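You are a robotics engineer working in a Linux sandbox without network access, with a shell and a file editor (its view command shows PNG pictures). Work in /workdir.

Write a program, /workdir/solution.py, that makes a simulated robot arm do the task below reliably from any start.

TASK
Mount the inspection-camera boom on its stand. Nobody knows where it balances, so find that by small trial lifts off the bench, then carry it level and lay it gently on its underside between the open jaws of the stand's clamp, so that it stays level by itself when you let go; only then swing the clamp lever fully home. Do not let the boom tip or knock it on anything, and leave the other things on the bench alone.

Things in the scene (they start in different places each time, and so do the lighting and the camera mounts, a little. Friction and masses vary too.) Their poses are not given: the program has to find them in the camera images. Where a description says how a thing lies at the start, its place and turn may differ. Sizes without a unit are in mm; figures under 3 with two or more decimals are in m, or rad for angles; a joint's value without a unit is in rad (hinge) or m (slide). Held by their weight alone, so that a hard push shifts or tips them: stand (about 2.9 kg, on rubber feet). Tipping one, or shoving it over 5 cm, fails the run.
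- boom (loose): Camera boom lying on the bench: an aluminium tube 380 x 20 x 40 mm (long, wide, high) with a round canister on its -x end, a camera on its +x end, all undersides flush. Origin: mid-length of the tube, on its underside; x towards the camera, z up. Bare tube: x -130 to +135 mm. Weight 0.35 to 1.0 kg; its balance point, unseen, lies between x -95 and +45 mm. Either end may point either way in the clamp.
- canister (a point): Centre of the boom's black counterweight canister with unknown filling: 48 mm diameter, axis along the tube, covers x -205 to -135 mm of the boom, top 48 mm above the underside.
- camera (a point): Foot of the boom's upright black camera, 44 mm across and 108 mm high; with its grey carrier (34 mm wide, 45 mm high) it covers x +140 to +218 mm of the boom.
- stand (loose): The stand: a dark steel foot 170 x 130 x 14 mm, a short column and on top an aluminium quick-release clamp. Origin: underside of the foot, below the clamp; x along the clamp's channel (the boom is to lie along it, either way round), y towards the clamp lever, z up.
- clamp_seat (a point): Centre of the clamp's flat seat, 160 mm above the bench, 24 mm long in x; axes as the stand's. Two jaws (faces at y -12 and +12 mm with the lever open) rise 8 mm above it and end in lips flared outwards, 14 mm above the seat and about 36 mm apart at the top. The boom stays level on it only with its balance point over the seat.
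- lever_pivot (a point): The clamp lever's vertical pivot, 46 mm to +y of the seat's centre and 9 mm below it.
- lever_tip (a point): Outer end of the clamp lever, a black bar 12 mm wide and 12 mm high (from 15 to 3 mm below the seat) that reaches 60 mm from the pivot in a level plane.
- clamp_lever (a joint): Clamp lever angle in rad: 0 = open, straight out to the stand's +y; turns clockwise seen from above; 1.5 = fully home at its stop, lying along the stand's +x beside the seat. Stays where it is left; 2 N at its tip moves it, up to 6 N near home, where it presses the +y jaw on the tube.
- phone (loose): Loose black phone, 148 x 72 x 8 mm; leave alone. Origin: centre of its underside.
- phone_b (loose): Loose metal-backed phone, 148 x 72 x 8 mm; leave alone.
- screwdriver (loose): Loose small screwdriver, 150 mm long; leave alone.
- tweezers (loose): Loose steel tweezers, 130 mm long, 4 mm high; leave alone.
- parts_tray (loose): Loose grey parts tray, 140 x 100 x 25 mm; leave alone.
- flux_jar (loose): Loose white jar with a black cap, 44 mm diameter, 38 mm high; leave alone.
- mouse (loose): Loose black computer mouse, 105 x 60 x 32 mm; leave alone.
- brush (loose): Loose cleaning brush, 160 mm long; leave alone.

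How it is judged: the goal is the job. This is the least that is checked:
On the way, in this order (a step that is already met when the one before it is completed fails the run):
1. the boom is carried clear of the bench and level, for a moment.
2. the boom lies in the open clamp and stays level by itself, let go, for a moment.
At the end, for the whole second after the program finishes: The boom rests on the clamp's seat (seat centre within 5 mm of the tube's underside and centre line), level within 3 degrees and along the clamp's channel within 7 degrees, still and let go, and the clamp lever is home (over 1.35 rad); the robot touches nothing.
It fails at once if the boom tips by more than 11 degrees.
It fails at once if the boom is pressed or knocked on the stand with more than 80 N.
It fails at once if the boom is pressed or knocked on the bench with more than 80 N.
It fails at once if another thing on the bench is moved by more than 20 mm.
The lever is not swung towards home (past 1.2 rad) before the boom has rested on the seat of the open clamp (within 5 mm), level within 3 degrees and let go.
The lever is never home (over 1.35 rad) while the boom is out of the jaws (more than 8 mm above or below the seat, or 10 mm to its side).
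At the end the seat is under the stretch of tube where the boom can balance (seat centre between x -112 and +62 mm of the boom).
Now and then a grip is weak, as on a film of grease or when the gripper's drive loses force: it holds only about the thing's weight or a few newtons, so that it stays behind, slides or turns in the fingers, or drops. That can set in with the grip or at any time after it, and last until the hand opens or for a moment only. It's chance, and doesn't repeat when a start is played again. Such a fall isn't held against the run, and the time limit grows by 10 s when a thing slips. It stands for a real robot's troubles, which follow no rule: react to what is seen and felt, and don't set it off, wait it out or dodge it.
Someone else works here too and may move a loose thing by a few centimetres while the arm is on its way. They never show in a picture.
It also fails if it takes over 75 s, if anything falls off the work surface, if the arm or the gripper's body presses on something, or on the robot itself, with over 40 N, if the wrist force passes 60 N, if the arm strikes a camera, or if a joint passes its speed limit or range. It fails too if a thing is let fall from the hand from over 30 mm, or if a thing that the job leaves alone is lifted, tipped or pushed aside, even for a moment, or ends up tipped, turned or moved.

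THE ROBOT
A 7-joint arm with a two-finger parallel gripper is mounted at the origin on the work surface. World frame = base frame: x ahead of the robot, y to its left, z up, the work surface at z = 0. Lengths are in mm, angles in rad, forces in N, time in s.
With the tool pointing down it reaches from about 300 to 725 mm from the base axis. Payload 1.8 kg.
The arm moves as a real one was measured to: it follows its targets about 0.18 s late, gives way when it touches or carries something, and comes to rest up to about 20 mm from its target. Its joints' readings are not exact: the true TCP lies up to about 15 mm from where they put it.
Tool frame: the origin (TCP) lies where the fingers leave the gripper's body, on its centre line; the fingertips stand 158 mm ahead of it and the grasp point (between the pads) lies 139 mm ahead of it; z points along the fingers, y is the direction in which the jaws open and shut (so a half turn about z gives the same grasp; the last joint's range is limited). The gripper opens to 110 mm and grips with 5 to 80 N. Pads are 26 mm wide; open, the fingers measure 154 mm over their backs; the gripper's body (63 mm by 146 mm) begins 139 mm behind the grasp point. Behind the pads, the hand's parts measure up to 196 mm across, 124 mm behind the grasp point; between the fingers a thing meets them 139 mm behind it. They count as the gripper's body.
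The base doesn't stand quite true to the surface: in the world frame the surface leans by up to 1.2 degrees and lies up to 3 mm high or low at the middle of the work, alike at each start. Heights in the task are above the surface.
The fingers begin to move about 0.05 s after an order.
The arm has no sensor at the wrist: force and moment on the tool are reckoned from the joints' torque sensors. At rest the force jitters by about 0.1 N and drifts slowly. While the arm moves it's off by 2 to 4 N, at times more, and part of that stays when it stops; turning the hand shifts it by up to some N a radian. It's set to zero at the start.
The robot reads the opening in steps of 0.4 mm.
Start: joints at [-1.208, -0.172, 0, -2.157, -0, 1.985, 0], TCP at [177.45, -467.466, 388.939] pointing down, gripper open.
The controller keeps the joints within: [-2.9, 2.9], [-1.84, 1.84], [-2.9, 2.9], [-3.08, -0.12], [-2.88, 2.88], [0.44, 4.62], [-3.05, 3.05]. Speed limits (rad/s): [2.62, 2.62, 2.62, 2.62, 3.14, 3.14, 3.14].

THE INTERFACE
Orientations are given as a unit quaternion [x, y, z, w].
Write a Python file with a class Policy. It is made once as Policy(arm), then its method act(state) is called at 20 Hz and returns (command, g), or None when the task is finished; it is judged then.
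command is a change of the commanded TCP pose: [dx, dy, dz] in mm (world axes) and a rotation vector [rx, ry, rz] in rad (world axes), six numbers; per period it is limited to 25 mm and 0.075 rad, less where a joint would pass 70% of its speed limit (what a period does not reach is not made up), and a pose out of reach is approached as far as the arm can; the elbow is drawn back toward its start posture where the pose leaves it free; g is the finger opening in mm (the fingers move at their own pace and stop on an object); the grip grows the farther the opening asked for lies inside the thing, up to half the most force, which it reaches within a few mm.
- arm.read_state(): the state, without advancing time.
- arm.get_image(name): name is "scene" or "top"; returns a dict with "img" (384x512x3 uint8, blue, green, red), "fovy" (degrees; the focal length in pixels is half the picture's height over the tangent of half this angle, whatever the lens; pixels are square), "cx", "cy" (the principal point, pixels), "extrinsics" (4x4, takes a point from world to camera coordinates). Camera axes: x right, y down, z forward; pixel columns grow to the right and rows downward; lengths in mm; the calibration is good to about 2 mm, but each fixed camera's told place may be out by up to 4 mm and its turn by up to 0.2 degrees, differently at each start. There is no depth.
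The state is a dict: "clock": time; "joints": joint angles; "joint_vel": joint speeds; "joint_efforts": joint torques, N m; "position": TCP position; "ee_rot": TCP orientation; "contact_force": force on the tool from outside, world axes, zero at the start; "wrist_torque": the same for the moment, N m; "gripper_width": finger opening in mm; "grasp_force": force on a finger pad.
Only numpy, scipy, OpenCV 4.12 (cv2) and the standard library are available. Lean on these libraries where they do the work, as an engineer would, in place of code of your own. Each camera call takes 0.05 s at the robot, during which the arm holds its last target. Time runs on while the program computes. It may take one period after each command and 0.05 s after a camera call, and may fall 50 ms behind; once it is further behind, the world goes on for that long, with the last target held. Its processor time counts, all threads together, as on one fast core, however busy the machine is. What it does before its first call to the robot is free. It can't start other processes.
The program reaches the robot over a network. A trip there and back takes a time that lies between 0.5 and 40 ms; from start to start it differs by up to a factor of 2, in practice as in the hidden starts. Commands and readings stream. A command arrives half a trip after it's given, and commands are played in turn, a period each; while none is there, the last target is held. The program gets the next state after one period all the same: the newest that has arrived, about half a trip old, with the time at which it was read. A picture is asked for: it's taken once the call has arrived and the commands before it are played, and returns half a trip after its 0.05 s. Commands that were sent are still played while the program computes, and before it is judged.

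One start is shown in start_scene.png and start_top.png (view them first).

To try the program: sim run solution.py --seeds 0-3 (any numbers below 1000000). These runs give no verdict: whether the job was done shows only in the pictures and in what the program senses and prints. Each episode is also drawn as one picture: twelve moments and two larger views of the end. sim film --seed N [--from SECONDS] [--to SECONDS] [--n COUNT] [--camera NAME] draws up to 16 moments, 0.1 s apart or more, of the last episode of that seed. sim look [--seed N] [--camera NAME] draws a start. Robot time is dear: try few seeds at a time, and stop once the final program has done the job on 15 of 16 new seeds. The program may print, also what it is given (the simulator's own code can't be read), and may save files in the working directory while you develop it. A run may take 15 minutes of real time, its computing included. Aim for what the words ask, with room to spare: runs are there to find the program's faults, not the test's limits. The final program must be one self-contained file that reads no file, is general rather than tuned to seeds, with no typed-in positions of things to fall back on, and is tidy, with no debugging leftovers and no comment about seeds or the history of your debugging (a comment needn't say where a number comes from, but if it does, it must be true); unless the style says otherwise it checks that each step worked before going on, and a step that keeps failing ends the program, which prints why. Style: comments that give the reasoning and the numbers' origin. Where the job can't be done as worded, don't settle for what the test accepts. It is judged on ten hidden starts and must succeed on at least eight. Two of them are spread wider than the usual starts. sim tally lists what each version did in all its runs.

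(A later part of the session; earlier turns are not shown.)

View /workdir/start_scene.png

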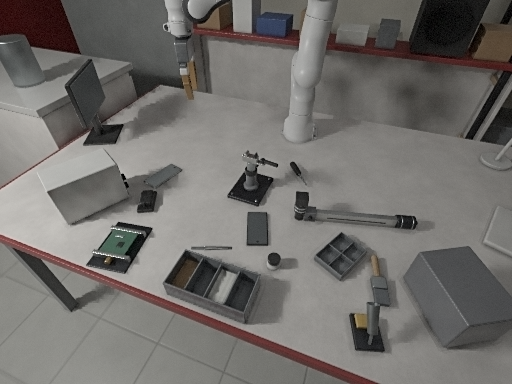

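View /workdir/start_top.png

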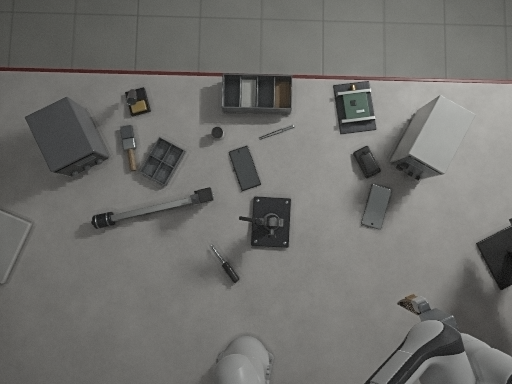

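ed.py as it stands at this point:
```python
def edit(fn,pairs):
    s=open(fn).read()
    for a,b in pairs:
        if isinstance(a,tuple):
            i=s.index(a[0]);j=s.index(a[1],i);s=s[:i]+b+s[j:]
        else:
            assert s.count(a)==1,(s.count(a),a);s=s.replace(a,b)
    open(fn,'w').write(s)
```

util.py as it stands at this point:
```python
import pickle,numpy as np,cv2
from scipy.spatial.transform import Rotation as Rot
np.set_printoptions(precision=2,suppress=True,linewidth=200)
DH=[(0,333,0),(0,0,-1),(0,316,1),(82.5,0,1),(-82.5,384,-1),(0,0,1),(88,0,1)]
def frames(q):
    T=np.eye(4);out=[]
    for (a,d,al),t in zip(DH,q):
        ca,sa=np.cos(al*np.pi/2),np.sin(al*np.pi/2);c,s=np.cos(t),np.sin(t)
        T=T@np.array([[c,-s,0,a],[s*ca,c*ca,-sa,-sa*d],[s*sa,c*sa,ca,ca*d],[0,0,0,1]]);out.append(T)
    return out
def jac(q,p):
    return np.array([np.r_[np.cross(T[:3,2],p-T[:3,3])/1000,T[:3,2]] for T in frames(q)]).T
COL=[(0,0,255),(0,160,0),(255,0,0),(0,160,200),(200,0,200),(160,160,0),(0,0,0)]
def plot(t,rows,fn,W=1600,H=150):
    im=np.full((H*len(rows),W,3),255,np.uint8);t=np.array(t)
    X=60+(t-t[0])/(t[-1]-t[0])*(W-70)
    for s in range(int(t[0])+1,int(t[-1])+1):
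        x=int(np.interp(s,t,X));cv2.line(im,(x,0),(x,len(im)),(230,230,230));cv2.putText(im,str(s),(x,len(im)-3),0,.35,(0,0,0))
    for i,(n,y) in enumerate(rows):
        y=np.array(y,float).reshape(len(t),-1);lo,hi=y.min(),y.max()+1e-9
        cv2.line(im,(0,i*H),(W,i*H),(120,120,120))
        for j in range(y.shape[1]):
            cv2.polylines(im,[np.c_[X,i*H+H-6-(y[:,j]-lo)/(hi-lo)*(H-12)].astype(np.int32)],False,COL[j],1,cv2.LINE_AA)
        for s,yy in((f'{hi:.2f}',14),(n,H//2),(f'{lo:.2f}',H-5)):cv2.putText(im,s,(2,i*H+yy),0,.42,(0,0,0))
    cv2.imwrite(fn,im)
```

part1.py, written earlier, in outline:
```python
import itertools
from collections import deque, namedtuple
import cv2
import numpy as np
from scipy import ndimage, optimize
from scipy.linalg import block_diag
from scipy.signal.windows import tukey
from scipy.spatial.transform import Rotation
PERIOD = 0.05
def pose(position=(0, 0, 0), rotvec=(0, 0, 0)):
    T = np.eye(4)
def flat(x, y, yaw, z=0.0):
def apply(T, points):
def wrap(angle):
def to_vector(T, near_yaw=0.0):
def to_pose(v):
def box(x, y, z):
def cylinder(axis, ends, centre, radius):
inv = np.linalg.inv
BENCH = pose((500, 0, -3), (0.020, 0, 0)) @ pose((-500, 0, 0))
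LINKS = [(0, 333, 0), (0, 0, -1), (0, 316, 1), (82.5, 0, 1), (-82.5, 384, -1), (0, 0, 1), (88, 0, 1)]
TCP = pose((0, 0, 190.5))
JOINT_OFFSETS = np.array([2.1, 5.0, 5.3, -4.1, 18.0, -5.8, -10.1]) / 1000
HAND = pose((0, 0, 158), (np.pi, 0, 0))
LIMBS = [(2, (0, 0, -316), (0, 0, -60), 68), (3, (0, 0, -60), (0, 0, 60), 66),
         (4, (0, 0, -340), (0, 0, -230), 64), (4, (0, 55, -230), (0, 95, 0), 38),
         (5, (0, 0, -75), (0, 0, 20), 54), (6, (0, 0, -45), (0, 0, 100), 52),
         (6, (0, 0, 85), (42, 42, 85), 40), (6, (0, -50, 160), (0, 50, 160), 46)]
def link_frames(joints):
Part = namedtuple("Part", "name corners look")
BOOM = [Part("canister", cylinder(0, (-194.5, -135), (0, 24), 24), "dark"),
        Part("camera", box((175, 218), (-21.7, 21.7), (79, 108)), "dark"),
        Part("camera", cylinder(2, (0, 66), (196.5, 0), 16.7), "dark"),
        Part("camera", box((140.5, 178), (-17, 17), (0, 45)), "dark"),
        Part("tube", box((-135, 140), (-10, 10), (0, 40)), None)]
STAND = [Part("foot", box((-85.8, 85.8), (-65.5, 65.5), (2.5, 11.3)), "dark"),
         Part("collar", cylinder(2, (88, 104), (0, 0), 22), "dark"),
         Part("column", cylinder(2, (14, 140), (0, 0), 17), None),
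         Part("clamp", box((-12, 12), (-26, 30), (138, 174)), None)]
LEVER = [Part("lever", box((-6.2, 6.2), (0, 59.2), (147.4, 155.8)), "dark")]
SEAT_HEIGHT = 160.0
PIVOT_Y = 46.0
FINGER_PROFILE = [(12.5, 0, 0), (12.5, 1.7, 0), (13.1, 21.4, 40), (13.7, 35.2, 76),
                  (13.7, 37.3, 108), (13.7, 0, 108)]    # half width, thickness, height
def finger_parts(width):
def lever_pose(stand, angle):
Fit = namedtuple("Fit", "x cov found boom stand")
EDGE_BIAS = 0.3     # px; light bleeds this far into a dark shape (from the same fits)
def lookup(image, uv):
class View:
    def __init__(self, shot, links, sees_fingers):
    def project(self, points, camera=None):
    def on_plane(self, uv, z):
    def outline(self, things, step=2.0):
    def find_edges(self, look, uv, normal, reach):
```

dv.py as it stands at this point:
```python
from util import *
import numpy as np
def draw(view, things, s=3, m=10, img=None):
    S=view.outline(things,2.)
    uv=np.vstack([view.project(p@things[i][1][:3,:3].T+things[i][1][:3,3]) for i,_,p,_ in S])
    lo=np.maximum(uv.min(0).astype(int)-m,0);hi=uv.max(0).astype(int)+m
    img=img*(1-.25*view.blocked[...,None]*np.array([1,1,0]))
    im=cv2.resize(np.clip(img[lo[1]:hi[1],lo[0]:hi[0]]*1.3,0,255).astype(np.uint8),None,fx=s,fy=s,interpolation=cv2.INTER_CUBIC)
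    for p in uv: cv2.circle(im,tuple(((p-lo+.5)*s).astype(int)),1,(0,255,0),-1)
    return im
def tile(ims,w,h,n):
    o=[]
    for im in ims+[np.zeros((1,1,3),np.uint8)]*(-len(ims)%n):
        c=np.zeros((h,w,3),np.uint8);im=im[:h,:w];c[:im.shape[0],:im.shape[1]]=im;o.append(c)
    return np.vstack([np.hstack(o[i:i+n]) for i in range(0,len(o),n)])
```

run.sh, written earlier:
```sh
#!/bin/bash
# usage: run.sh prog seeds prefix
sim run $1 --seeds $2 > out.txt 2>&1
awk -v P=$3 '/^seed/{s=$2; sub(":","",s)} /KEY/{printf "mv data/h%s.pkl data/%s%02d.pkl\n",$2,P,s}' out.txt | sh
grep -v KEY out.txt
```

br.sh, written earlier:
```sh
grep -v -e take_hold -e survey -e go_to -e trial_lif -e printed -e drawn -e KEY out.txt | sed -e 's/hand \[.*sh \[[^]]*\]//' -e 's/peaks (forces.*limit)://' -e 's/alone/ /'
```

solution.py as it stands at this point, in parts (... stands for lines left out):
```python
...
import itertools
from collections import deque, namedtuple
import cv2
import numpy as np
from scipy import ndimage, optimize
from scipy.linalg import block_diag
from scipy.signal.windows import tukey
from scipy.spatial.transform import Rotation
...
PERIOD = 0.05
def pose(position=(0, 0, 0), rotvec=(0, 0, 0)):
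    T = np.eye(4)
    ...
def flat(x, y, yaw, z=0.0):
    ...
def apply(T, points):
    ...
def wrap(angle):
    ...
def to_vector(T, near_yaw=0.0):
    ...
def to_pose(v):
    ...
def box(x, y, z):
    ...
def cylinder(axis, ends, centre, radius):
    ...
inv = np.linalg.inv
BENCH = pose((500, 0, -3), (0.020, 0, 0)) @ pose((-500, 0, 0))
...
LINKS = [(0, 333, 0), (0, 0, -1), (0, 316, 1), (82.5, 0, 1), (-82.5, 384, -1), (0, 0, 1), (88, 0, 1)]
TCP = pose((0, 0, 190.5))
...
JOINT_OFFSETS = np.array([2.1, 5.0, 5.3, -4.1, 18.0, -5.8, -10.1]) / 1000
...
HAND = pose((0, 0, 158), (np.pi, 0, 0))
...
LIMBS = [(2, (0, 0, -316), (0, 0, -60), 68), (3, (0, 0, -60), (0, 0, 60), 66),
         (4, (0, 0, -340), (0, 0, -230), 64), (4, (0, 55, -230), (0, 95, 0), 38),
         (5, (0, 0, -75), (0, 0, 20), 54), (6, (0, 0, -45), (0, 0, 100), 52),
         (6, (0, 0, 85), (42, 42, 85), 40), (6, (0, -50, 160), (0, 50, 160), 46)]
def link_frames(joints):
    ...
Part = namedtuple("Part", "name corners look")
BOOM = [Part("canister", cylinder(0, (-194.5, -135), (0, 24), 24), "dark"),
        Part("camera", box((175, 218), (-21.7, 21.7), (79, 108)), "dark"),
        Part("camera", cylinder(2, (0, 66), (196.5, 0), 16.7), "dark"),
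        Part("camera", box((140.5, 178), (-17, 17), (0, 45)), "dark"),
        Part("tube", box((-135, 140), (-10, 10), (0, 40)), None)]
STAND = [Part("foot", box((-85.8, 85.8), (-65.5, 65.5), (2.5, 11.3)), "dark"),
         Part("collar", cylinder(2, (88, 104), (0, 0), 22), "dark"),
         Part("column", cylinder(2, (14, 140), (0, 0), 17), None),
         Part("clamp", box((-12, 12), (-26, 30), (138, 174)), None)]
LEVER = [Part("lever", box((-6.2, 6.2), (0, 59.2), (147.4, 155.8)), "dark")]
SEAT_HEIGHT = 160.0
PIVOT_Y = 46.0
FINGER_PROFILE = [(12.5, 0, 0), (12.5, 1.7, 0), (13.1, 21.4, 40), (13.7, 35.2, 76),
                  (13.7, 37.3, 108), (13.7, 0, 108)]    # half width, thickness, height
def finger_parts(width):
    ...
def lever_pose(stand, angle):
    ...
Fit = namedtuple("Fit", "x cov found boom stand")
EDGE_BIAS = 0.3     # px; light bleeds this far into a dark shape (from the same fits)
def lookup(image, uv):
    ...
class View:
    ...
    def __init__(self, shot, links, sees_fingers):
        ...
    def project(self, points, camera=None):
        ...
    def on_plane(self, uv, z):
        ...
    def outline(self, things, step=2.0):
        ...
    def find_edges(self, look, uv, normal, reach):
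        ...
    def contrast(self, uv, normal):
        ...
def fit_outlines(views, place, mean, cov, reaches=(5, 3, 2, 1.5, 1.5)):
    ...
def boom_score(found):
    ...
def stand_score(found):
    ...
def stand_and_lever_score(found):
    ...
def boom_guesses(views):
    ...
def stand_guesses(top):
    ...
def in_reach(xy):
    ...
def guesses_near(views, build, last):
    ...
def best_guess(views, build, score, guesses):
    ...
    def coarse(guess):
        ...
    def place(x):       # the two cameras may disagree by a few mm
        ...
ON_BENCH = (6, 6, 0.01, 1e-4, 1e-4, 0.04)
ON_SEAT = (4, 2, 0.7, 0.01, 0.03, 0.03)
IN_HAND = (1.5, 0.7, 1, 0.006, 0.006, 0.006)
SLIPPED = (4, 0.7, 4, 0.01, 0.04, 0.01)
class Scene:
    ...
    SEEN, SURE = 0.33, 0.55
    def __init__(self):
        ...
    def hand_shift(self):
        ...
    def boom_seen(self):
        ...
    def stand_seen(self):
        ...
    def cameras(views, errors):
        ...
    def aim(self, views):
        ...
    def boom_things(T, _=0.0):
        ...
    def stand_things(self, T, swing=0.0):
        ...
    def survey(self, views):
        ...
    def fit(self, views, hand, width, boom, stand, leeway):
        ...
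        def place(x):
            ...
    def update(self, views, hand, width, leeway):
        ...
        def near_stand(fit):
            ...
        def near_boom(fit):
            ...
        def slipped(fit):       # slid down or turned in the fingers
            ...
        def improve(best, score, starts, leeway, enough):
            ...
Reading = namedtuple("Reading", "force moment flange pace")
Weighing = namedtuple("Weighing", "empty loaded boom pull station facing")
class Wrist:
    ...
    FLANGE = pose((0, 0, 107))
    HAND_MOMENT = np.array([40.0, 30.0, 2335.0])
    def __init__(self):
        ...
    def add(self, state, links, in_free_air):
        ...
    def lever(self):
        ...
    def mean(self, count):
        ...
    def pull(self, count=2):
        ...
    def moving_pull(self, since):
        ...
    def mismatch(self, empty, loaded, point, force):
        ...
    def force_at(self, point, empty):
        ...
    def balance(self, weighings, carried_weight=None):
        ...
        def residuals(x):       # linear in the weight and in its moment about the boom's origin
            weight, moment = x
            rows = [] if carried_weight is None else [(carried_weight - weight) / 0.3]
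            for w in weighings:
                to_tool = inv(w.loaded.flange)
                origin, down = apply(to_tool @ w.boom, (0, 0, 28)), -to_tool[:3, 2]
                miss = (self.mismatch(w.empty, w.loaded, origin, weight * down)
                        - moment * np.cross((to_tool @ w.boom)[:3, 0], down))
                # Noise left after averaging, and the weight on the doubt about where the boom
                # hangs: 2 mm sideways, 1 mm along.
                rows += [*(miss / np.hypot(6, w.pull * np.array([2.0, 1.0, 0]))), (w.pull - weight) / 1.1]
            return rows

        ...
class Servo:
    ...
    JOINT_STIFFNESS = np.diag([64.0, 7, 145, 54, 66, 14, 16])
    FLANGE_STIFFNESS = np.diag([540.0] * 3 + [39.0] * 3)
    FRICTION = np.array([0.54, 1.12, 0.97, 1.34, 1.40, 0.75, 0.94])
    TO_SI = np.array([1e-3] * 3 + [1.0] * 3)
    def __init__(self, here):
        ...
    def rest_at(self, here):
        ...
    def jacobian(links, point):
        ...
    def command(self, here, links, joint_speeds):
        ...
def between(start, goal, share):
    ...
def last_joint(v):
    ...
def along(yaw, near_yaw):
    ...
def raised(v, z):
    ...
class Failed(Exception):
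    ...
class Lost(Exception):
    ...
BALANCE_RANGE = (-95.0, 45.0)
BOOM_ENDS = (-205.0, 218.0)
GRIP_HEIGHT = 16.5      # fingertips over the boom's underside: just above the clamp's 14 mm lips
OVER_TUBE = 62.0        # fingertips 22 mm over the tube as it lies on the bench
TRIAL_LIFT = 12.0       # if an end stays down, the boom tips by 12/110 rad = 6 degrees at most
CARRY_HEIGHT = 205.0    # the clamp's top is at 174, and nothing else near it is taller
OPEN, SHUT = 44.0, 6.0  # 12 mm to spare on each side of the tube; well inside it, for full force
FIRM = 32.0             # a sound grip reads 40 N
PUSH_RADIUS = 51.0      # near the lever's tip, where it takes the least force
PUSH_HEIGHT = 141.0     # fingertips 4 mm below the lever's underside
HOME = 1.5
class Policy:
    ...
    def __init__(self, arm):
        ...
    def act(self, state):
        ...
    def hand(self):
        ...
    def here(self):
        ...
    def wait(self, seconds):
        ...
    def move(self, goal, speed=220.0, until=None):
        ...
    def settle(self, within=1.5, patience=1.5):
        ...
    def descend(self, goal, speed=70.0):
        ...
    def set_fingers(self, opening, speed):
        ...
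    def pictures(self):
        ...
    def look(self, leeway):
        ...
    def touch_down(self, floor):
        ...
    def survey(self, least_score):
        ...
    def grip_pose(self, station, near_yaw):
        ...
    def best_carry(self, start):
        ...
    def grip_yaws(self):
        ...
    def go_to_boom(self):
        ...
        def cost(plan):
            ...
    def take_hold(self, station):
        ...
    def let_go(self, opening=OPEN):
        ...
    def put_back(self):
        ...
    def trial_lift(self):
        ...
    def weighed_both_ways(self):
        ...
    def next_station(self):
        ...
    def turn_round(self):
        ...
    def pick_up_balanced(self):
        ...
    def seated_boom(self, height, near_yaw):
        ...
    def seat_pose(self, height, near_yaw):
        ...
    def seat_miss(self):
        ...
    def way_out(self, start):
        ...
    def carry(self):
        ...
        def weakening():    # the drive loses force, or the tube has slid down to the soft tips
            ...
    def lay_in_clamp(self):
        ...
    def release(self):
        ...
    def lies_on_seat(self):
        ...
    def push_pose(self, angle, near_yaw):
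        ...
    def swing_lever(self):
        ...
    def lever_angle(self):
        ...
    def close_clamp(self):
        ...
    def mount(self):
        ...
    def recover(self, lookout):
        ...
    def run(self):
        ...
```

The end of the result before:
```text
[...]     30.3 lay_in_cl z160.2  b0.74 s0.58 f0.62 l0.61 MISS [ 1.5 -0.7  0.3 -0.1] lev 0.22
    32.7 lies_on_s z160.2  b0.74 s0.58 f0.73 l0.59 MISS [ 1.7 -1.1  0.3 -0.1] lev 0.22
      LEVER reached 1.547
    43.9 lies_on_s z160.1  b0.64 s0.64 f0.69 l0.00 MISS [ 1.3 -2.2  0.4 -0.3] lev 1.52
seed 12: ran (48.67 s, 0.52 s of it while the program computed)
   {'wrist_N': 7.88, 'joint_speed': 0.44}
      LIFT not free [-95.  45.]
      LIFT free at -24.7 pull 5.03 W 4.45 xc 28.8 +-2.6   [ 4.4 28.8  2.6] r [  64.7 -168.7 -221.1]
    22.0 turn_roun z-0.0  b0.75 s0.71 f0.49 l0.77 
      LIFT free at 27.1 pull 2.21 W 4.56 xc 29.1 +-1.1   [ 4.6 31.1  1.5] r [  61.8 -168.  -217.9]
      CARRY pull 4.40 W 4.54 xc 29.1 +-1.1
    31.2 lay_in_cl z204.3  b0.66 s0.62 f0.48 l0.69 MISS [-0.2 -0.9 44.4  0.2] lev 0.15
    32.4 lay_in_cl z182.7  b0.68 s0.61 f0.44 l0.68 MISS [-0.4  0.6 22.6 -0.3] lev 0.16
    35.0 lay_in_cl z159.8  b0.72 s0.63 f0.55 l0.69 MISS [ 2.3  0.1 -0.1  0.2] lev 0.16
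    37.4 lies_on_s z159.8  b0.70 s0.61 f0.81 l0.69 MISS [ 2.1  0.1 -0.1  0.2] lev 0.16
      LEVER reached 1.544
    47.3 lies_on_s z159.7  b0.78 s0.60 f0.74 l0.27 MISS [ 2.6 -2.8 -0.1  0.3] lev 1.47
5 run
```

```bash
cd /workdir; grep -A12 "^seed 12" out.txt | grep -e trial -e WEAK; python3 - <<'E'
from ed import edit
edit('part2.py',[("np.hypot(6, w.pull * np.array([2.0, 1.0, 0]))","np.hypot(6, max(w.pull, 4) * np.array([2.0, 1.0, 0]))")])
E
cat part1.py part2.py > solution.py
cat > inj.py <<'E'

_Q=Policy
class Policy(_Q):
    done=False; until=None
    def act(s,st):
        w=s.where() if s.servo else []
        if s.servo and not s.done and s.grip is not None and TRIG(w,s.here[2]):
            s.done=True; s.until=st['clock']+DUR; print('  INJECT',st['clock'],s.here[2])
        on=s.until is not None and st['clock']<s.until and s.grip is not None
        if on and MODE=='force': st=dict(st,grasp_force=20.)
        c=super().act(st)
        if c is not None and on and MODE=='open': c=(c[0],G)
        return c
E
t(){ (cat solution.py dbg.py; echo "$2"; cat inj.py) > dev.py; ./run.sh dev.py $1 i >/dev/null; bash br.sh; }
t 79 "TRIG=lambda w,z:'carry' in w and z>110; DUR=.3; MODE='force'"
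t 11 "TRIG=lambda w,z:'lay_in_clamp' in w and 'touch_down' in w and z<192; DUR=.3; MODE='open'; G=24"
t 6 "TRIG=lambda w,z:'carry' in w and z>215; DUR=.3; MODE='open'; G=24"
```

```text
      WEAK 9.3 24.7 18.1 ['mount', 'pick_up_balanced', 'trial_lift', 'trial_lift', 'move']
    10.9 trial_lif z-0.3 hand [-25.8  -0.5  30.   -0.2   0.2 179.9] sh [ 0.4  0.8 -0.6] b0.72 s0.71 f0.55 l0.77 
    15.7 trial_lif z9.8 hand [-24.7   0.   16.7  -0.2  -1.6 179.9] sh [ 0.5  0.7 -0.6] b0.73 s0.72 f0.44 l0.75 
seed 79: ran (57.38 s, 0.47 s of it while the program computed)
   {'wrist_N': 9.31, 'joint_speed': 0.46}; upsets: ['boom was moved 28 mm at 3.7 s']
      LIFT free at -26.1 pull 5.83 W 6.76 xc -31.6 +-1.9   [  6.8 -31.6   1.9] r [-77.8  94.3 -64.1]
    17.2 turn_roun z-0.0  b0.81 s0.74 f0.65 l0.70 
      LIFT free at -30.1 pull 8.78 W 6.75 xc -31.6 +-1.0   [  6.6 -33.2   2.8] r [-77.2  93.4 -64.5]
      INJECT 23.775 113.03778344353094
      WEAK 23.8 20.0 17.8 ['mount', 'carry', 'carry', 'move']
    26.4 carry z20.6  b0.84 s0.76 f0.70 l0.71 
      LIFT free at -32.1 pull 5.17 W 6.66 xc -27.8 +-0.8   [  6.6 -27.9   1.9] r [-81.1  97.  -40.6]
      CARRY pull 6.93 W 6.68 xc -27.4 +-0.8
    38.5 lay_in_cl z203.3  b0.69 s0.77 f0.58 l0.67 MISS [ 3.3  4.1 43.4 -0.3] lev 0.14
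    40.0 lay_in_cl z182.2  b0.70 s0.79 f0.61 l0.69 MISS [-0.5  0.3 22.2 -0. ] lev 0.13
    42.7 lay_in_cl z160.5  b0.70 s0.80 f0.62 l0.74 MISS [ 0.8 -1.9  0.6 -0.2] lev 0.14
    45.1 lies_on_s z160.6  b0.73 s0.80 f0.72 l0.76 MISS [ 0.6 -1.8  0.7 -0.1] lev 0.14
      LEVER reached 1.517
    55.9 lies_on_s z160.7  b0.69 s0.61 f0.74 l0.00 MISS [ 0.6 -2.   0.7 -0.1] lev 1.50
1 run
seed 11: ran (41.34 s, 0.45 s of it while the program computed)
   {'wrist_N': 6.97, 'joint_speed': 0.48}
      LIFT free at -25.4 pull 6.44 W 6.06 xc -23.9 +-5.6   [  6.1 -23.9   5.6] r [ 46.8 -15.  -14.3]
    15.7 turn_roun z0.0  b0.73 s0.76 f0.49 l0.71 
      LIFT free at -23.5 pull 4.98 W 5.78 xc -21.4 +-1.0   [  6.1 -19.1   4.9] r [ 49.2 -15.6 -13.7]
      CARRY pull 6.29 W 5.81 xc -21.2 +-1.0
    24.2 lay_in_cl z202.7  b0.58 s0.79 f0.40 l0.74 MISS [ 1.3 -1.8 42.7 -0.2] lev 0.13
    25.7 lay_in_cl z181.5  b0.62 s0.67 f0.46 l0.74 MISS [-1.6 -0.7 21.5 -0. ] lev 0.12
      INJECT 26.4833 191.42364201908046
      WEAK 26.6 0.0 21.5 ['mount', 'lay_in_clamp', 'touch_down']
    27.4 lay_in_cl z160.6  b0.65 s0.66 f0.44 l0.74 MISS [ 1.5  2.   0.8 -0.4] lev 0.12
    29.9 lies_on_s z160.5  b0.67 s0.69 f0.72 l0.74 MISS [ 1.3  1.5  0.7 -0.4] lev 0.13
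      LEVER reached 1.513
    39.9 lies_on_s z160.4  b0.68 s0.66 f0.66 l0.67 MISS [ 1.3 -2.3  0.5 -0.4] lev 1.52
1 run
seed 6: ran (32.41 s, 1.96 s of it while the program computed)
   {'wrist_N': 5.61, 'joint_speed': 0.46}
      LIFT free at -25.6 pull 6.29 W 4.63 xc -12.0 +-2.7   [  4.6 -12.    2.7] r [-106.5  138.6  148.2]
    16.4 turn_roun z0.0  b0.73 s0.81 f0.62 l0.76 
      LIFT free at -11.9 pull 4.57 W 4.65 xc -11.5 +-1.2   [  4.6 -11.1   2.5] r [-107.2  137.8  148.5]
      INJECT 22.4833 216.209195306622
      WEAK 22.6 0.0 21.2 ['mount', 'carry', 'carry', 'wait']
      CARRY pull 4.31 W 4.64 xc -11.3 +-1.2
    Looking for the boom again: the boom slipped out of the fingers
    Giving up: the boom no longer lies upright on the bench
1 run
```

```bash
cd /workdir; sim film --seed 6 --from 22.3 --to 24.5 --n 8; cat > a11.py <<'E'
from util import *
import part1 as p1
def load(n):
    log=pickle.load(open('data/%s.pkl'%n,'rb'))[0]
    if 'rd' in log[0]:
        end=[i for i,l in enumerate(log) if 'carry' in l['where']];log=log[:end[0] if end else 400]
    f=[];m=[]
    for l in log:
        fl=p1.link_frames(l['joints'])[6];R=(p1.BENCH@fl)[:3,:3].T;f.append(R@l['contact_force']);m.append(1000*R@l['wrist_torque']-np.cross([40,30,2335],-fl[2,:3]))
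    v=np.array([l['joint_vel'] for l in log]);ok=np.array([l['grasp_force']<.05 and l['gripper_width']>25 or 'rd' not in l for l in log])
    return np.array(f),np.array(m),v,ok,np.array([l['position'] for l in log])
def est(d,order,irls,pace,acc=False):
    f,m,v,ok,p=d;df,dm=np.diff(f,order,axis=0),np.diff(m,order,axis=0);g=np.convolve(ok,np.ones(order+1),'valid')>order+.5
    w=g*np.minimum(1,np.linalg.norm(v,axis=1)/.3)[order:]**pace
    A=np.cross(np.eye(3)[None],df[:,None]).transpose(0,2,1);u=w
    for _ in range(4 if irls else 1):
        r=np.linalg.solve(np.einsum('n,nij,nik->jk',u,A,A),np.einsum('n,nij,ni->j',u,A,dm));u=w/(1+(np.linalg.norm(dm-A@r,axis=1)/(30*order))**2)**2
    return r
pairs=[('e00','r00'),('e01','r01'),('e02','r02'),('e03','r03'),('e04','r04'),('i06','r06'),('i11','r11'),('i79','r79')]
D=[(load(a),load(b)) for a,b in pairs]
for o in(1,2,3):
  for irls in(0,1):
    for pace in(0,2):
        e=np.array([est(b,o,irls,pace)-est(a,*((2,1,2) if i<5 else (o,irls,pace))) for i,(a,b) in enumerate(D)]);print(o,irls,pace,np.sqrt((e**2).mean(0)),e[:5].mean(0))
E
python3 a11.py
```

```text
picture: /workdir/pics/part_0_6.png
1 0 0 [2.68 1.71 3.93] [ 0.72 -0.8   2.52]
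1 0 2 [2.32 1.38 3.02] [ 0.6  -0.24  1.64]
1 1 0 [2.49 2.82 2.64] [0.49 0.18 1.25]
1 1 2 [2.29 2.75 2.39] [0.48 1.01 1.15]
2 0 0 [3.15 1.75 2.95] [ 0.8  -0.75  1.68]
2 0 2 [2.83 1.67 2.06] [ 0.83 -0.28  0.76]
2 1 0 [3.1  2.12 2.43] [0.47 0.42 0.2 ]
2 1 2 [3.24 2.15 2.31] [0.36 0.83 0.45]
3 0 0 [3.41 2.02 2.7 ] [ 0.65 -0.72  1.52]
3 0 2 [3.18 1.95 2.03] [ 0.82 -0.25  0.59]
3 1 0 [3.73 1.94 2.45] [0.43 0.15 0.48]
3 1 2 [3.89 1.85 2.38] [0.15 0.55 0.74]
```

View /workdir/pics/part_0_6.png

```bash
cd /workdir; cat > t15.py <<'E'
from dv import *
from solution import *
log,pics,fits=pickle.load(open('data/i06.pkl','rb'));print([(round(f['t'],1),round(float(boom_score(f['found'])),2),to_vector(f['boom'])) for f in fits[-7:]])
cv2.imwrite('z1.png',np.hstack([cv2.resize(p[1]['img'][120:300,130:400],None,fx=3,fy=3,interpolation=cv2.INTER_CUBIC) for p in pics[-2:]]))
E
python3 t15.py
```

View /workdir/z1.png

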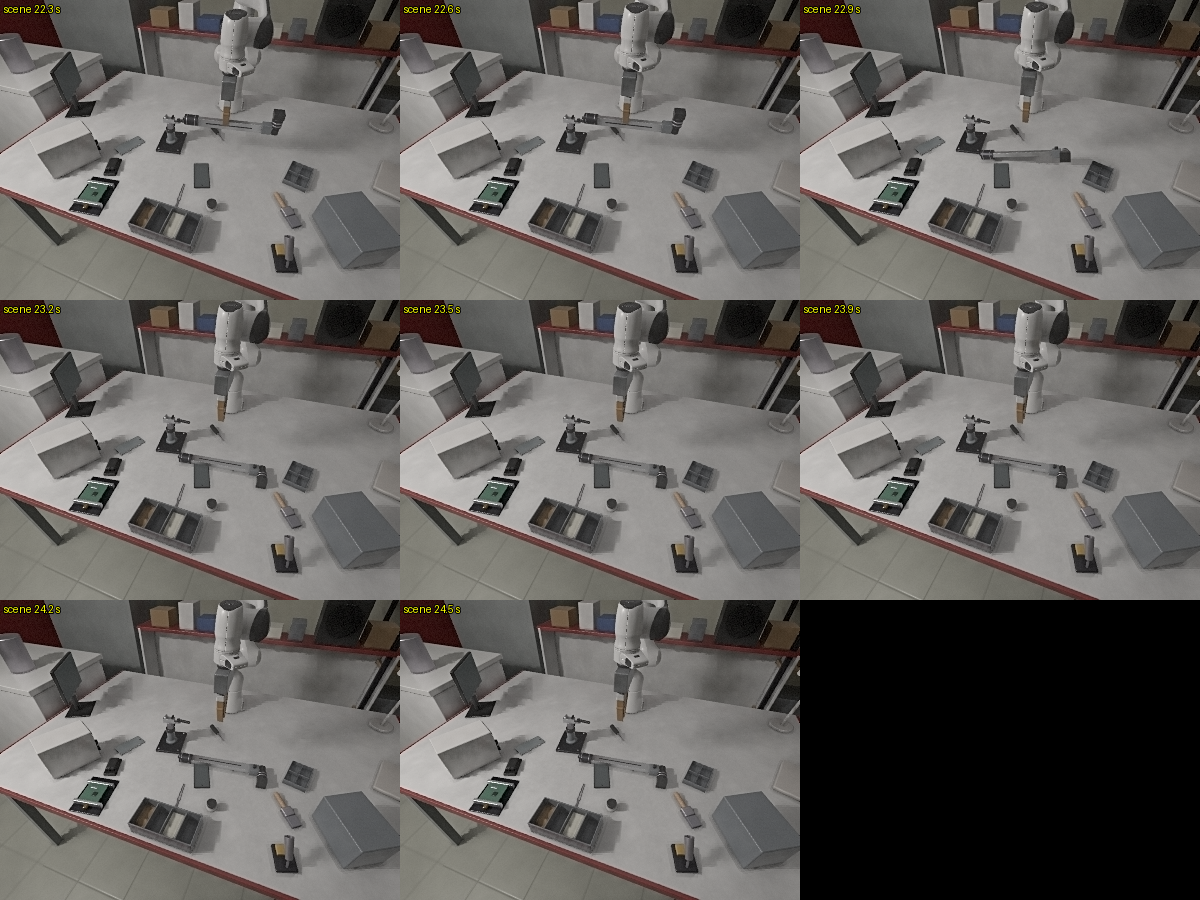

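```text
[(18.1, 0.75, array([470.55,  85.56,   0.  ,  -0.  ,  -0.  ,   1.73])), (20.8, 0.65, array([469.91,  85.9 ,  10.49,   0.  ,  -0.  ,   1.73])), (24.4, 0.38, array([534.73,  76.84,  -0.  ,  -0.  ,  -0.  ,   1.7 ])), (24.9, 0.39, array([534.8 ,  76.86,  -0.  ,  -0.  ,  -0.  ,   1.7 ])), (25.4, 0.38, array([534.93,  76.91,  -0.  ,  -0.  ,  -0.  ,   1.7 ])), (29.6, 0.3, array([564.13,  76.9 ,   0.  ,   0.  ,   0.  ,   1.52])), (30.1, 0.31, array([563.99,  77.38,   0.  ,   0.  ,   0.  ,   1.52]))]
```

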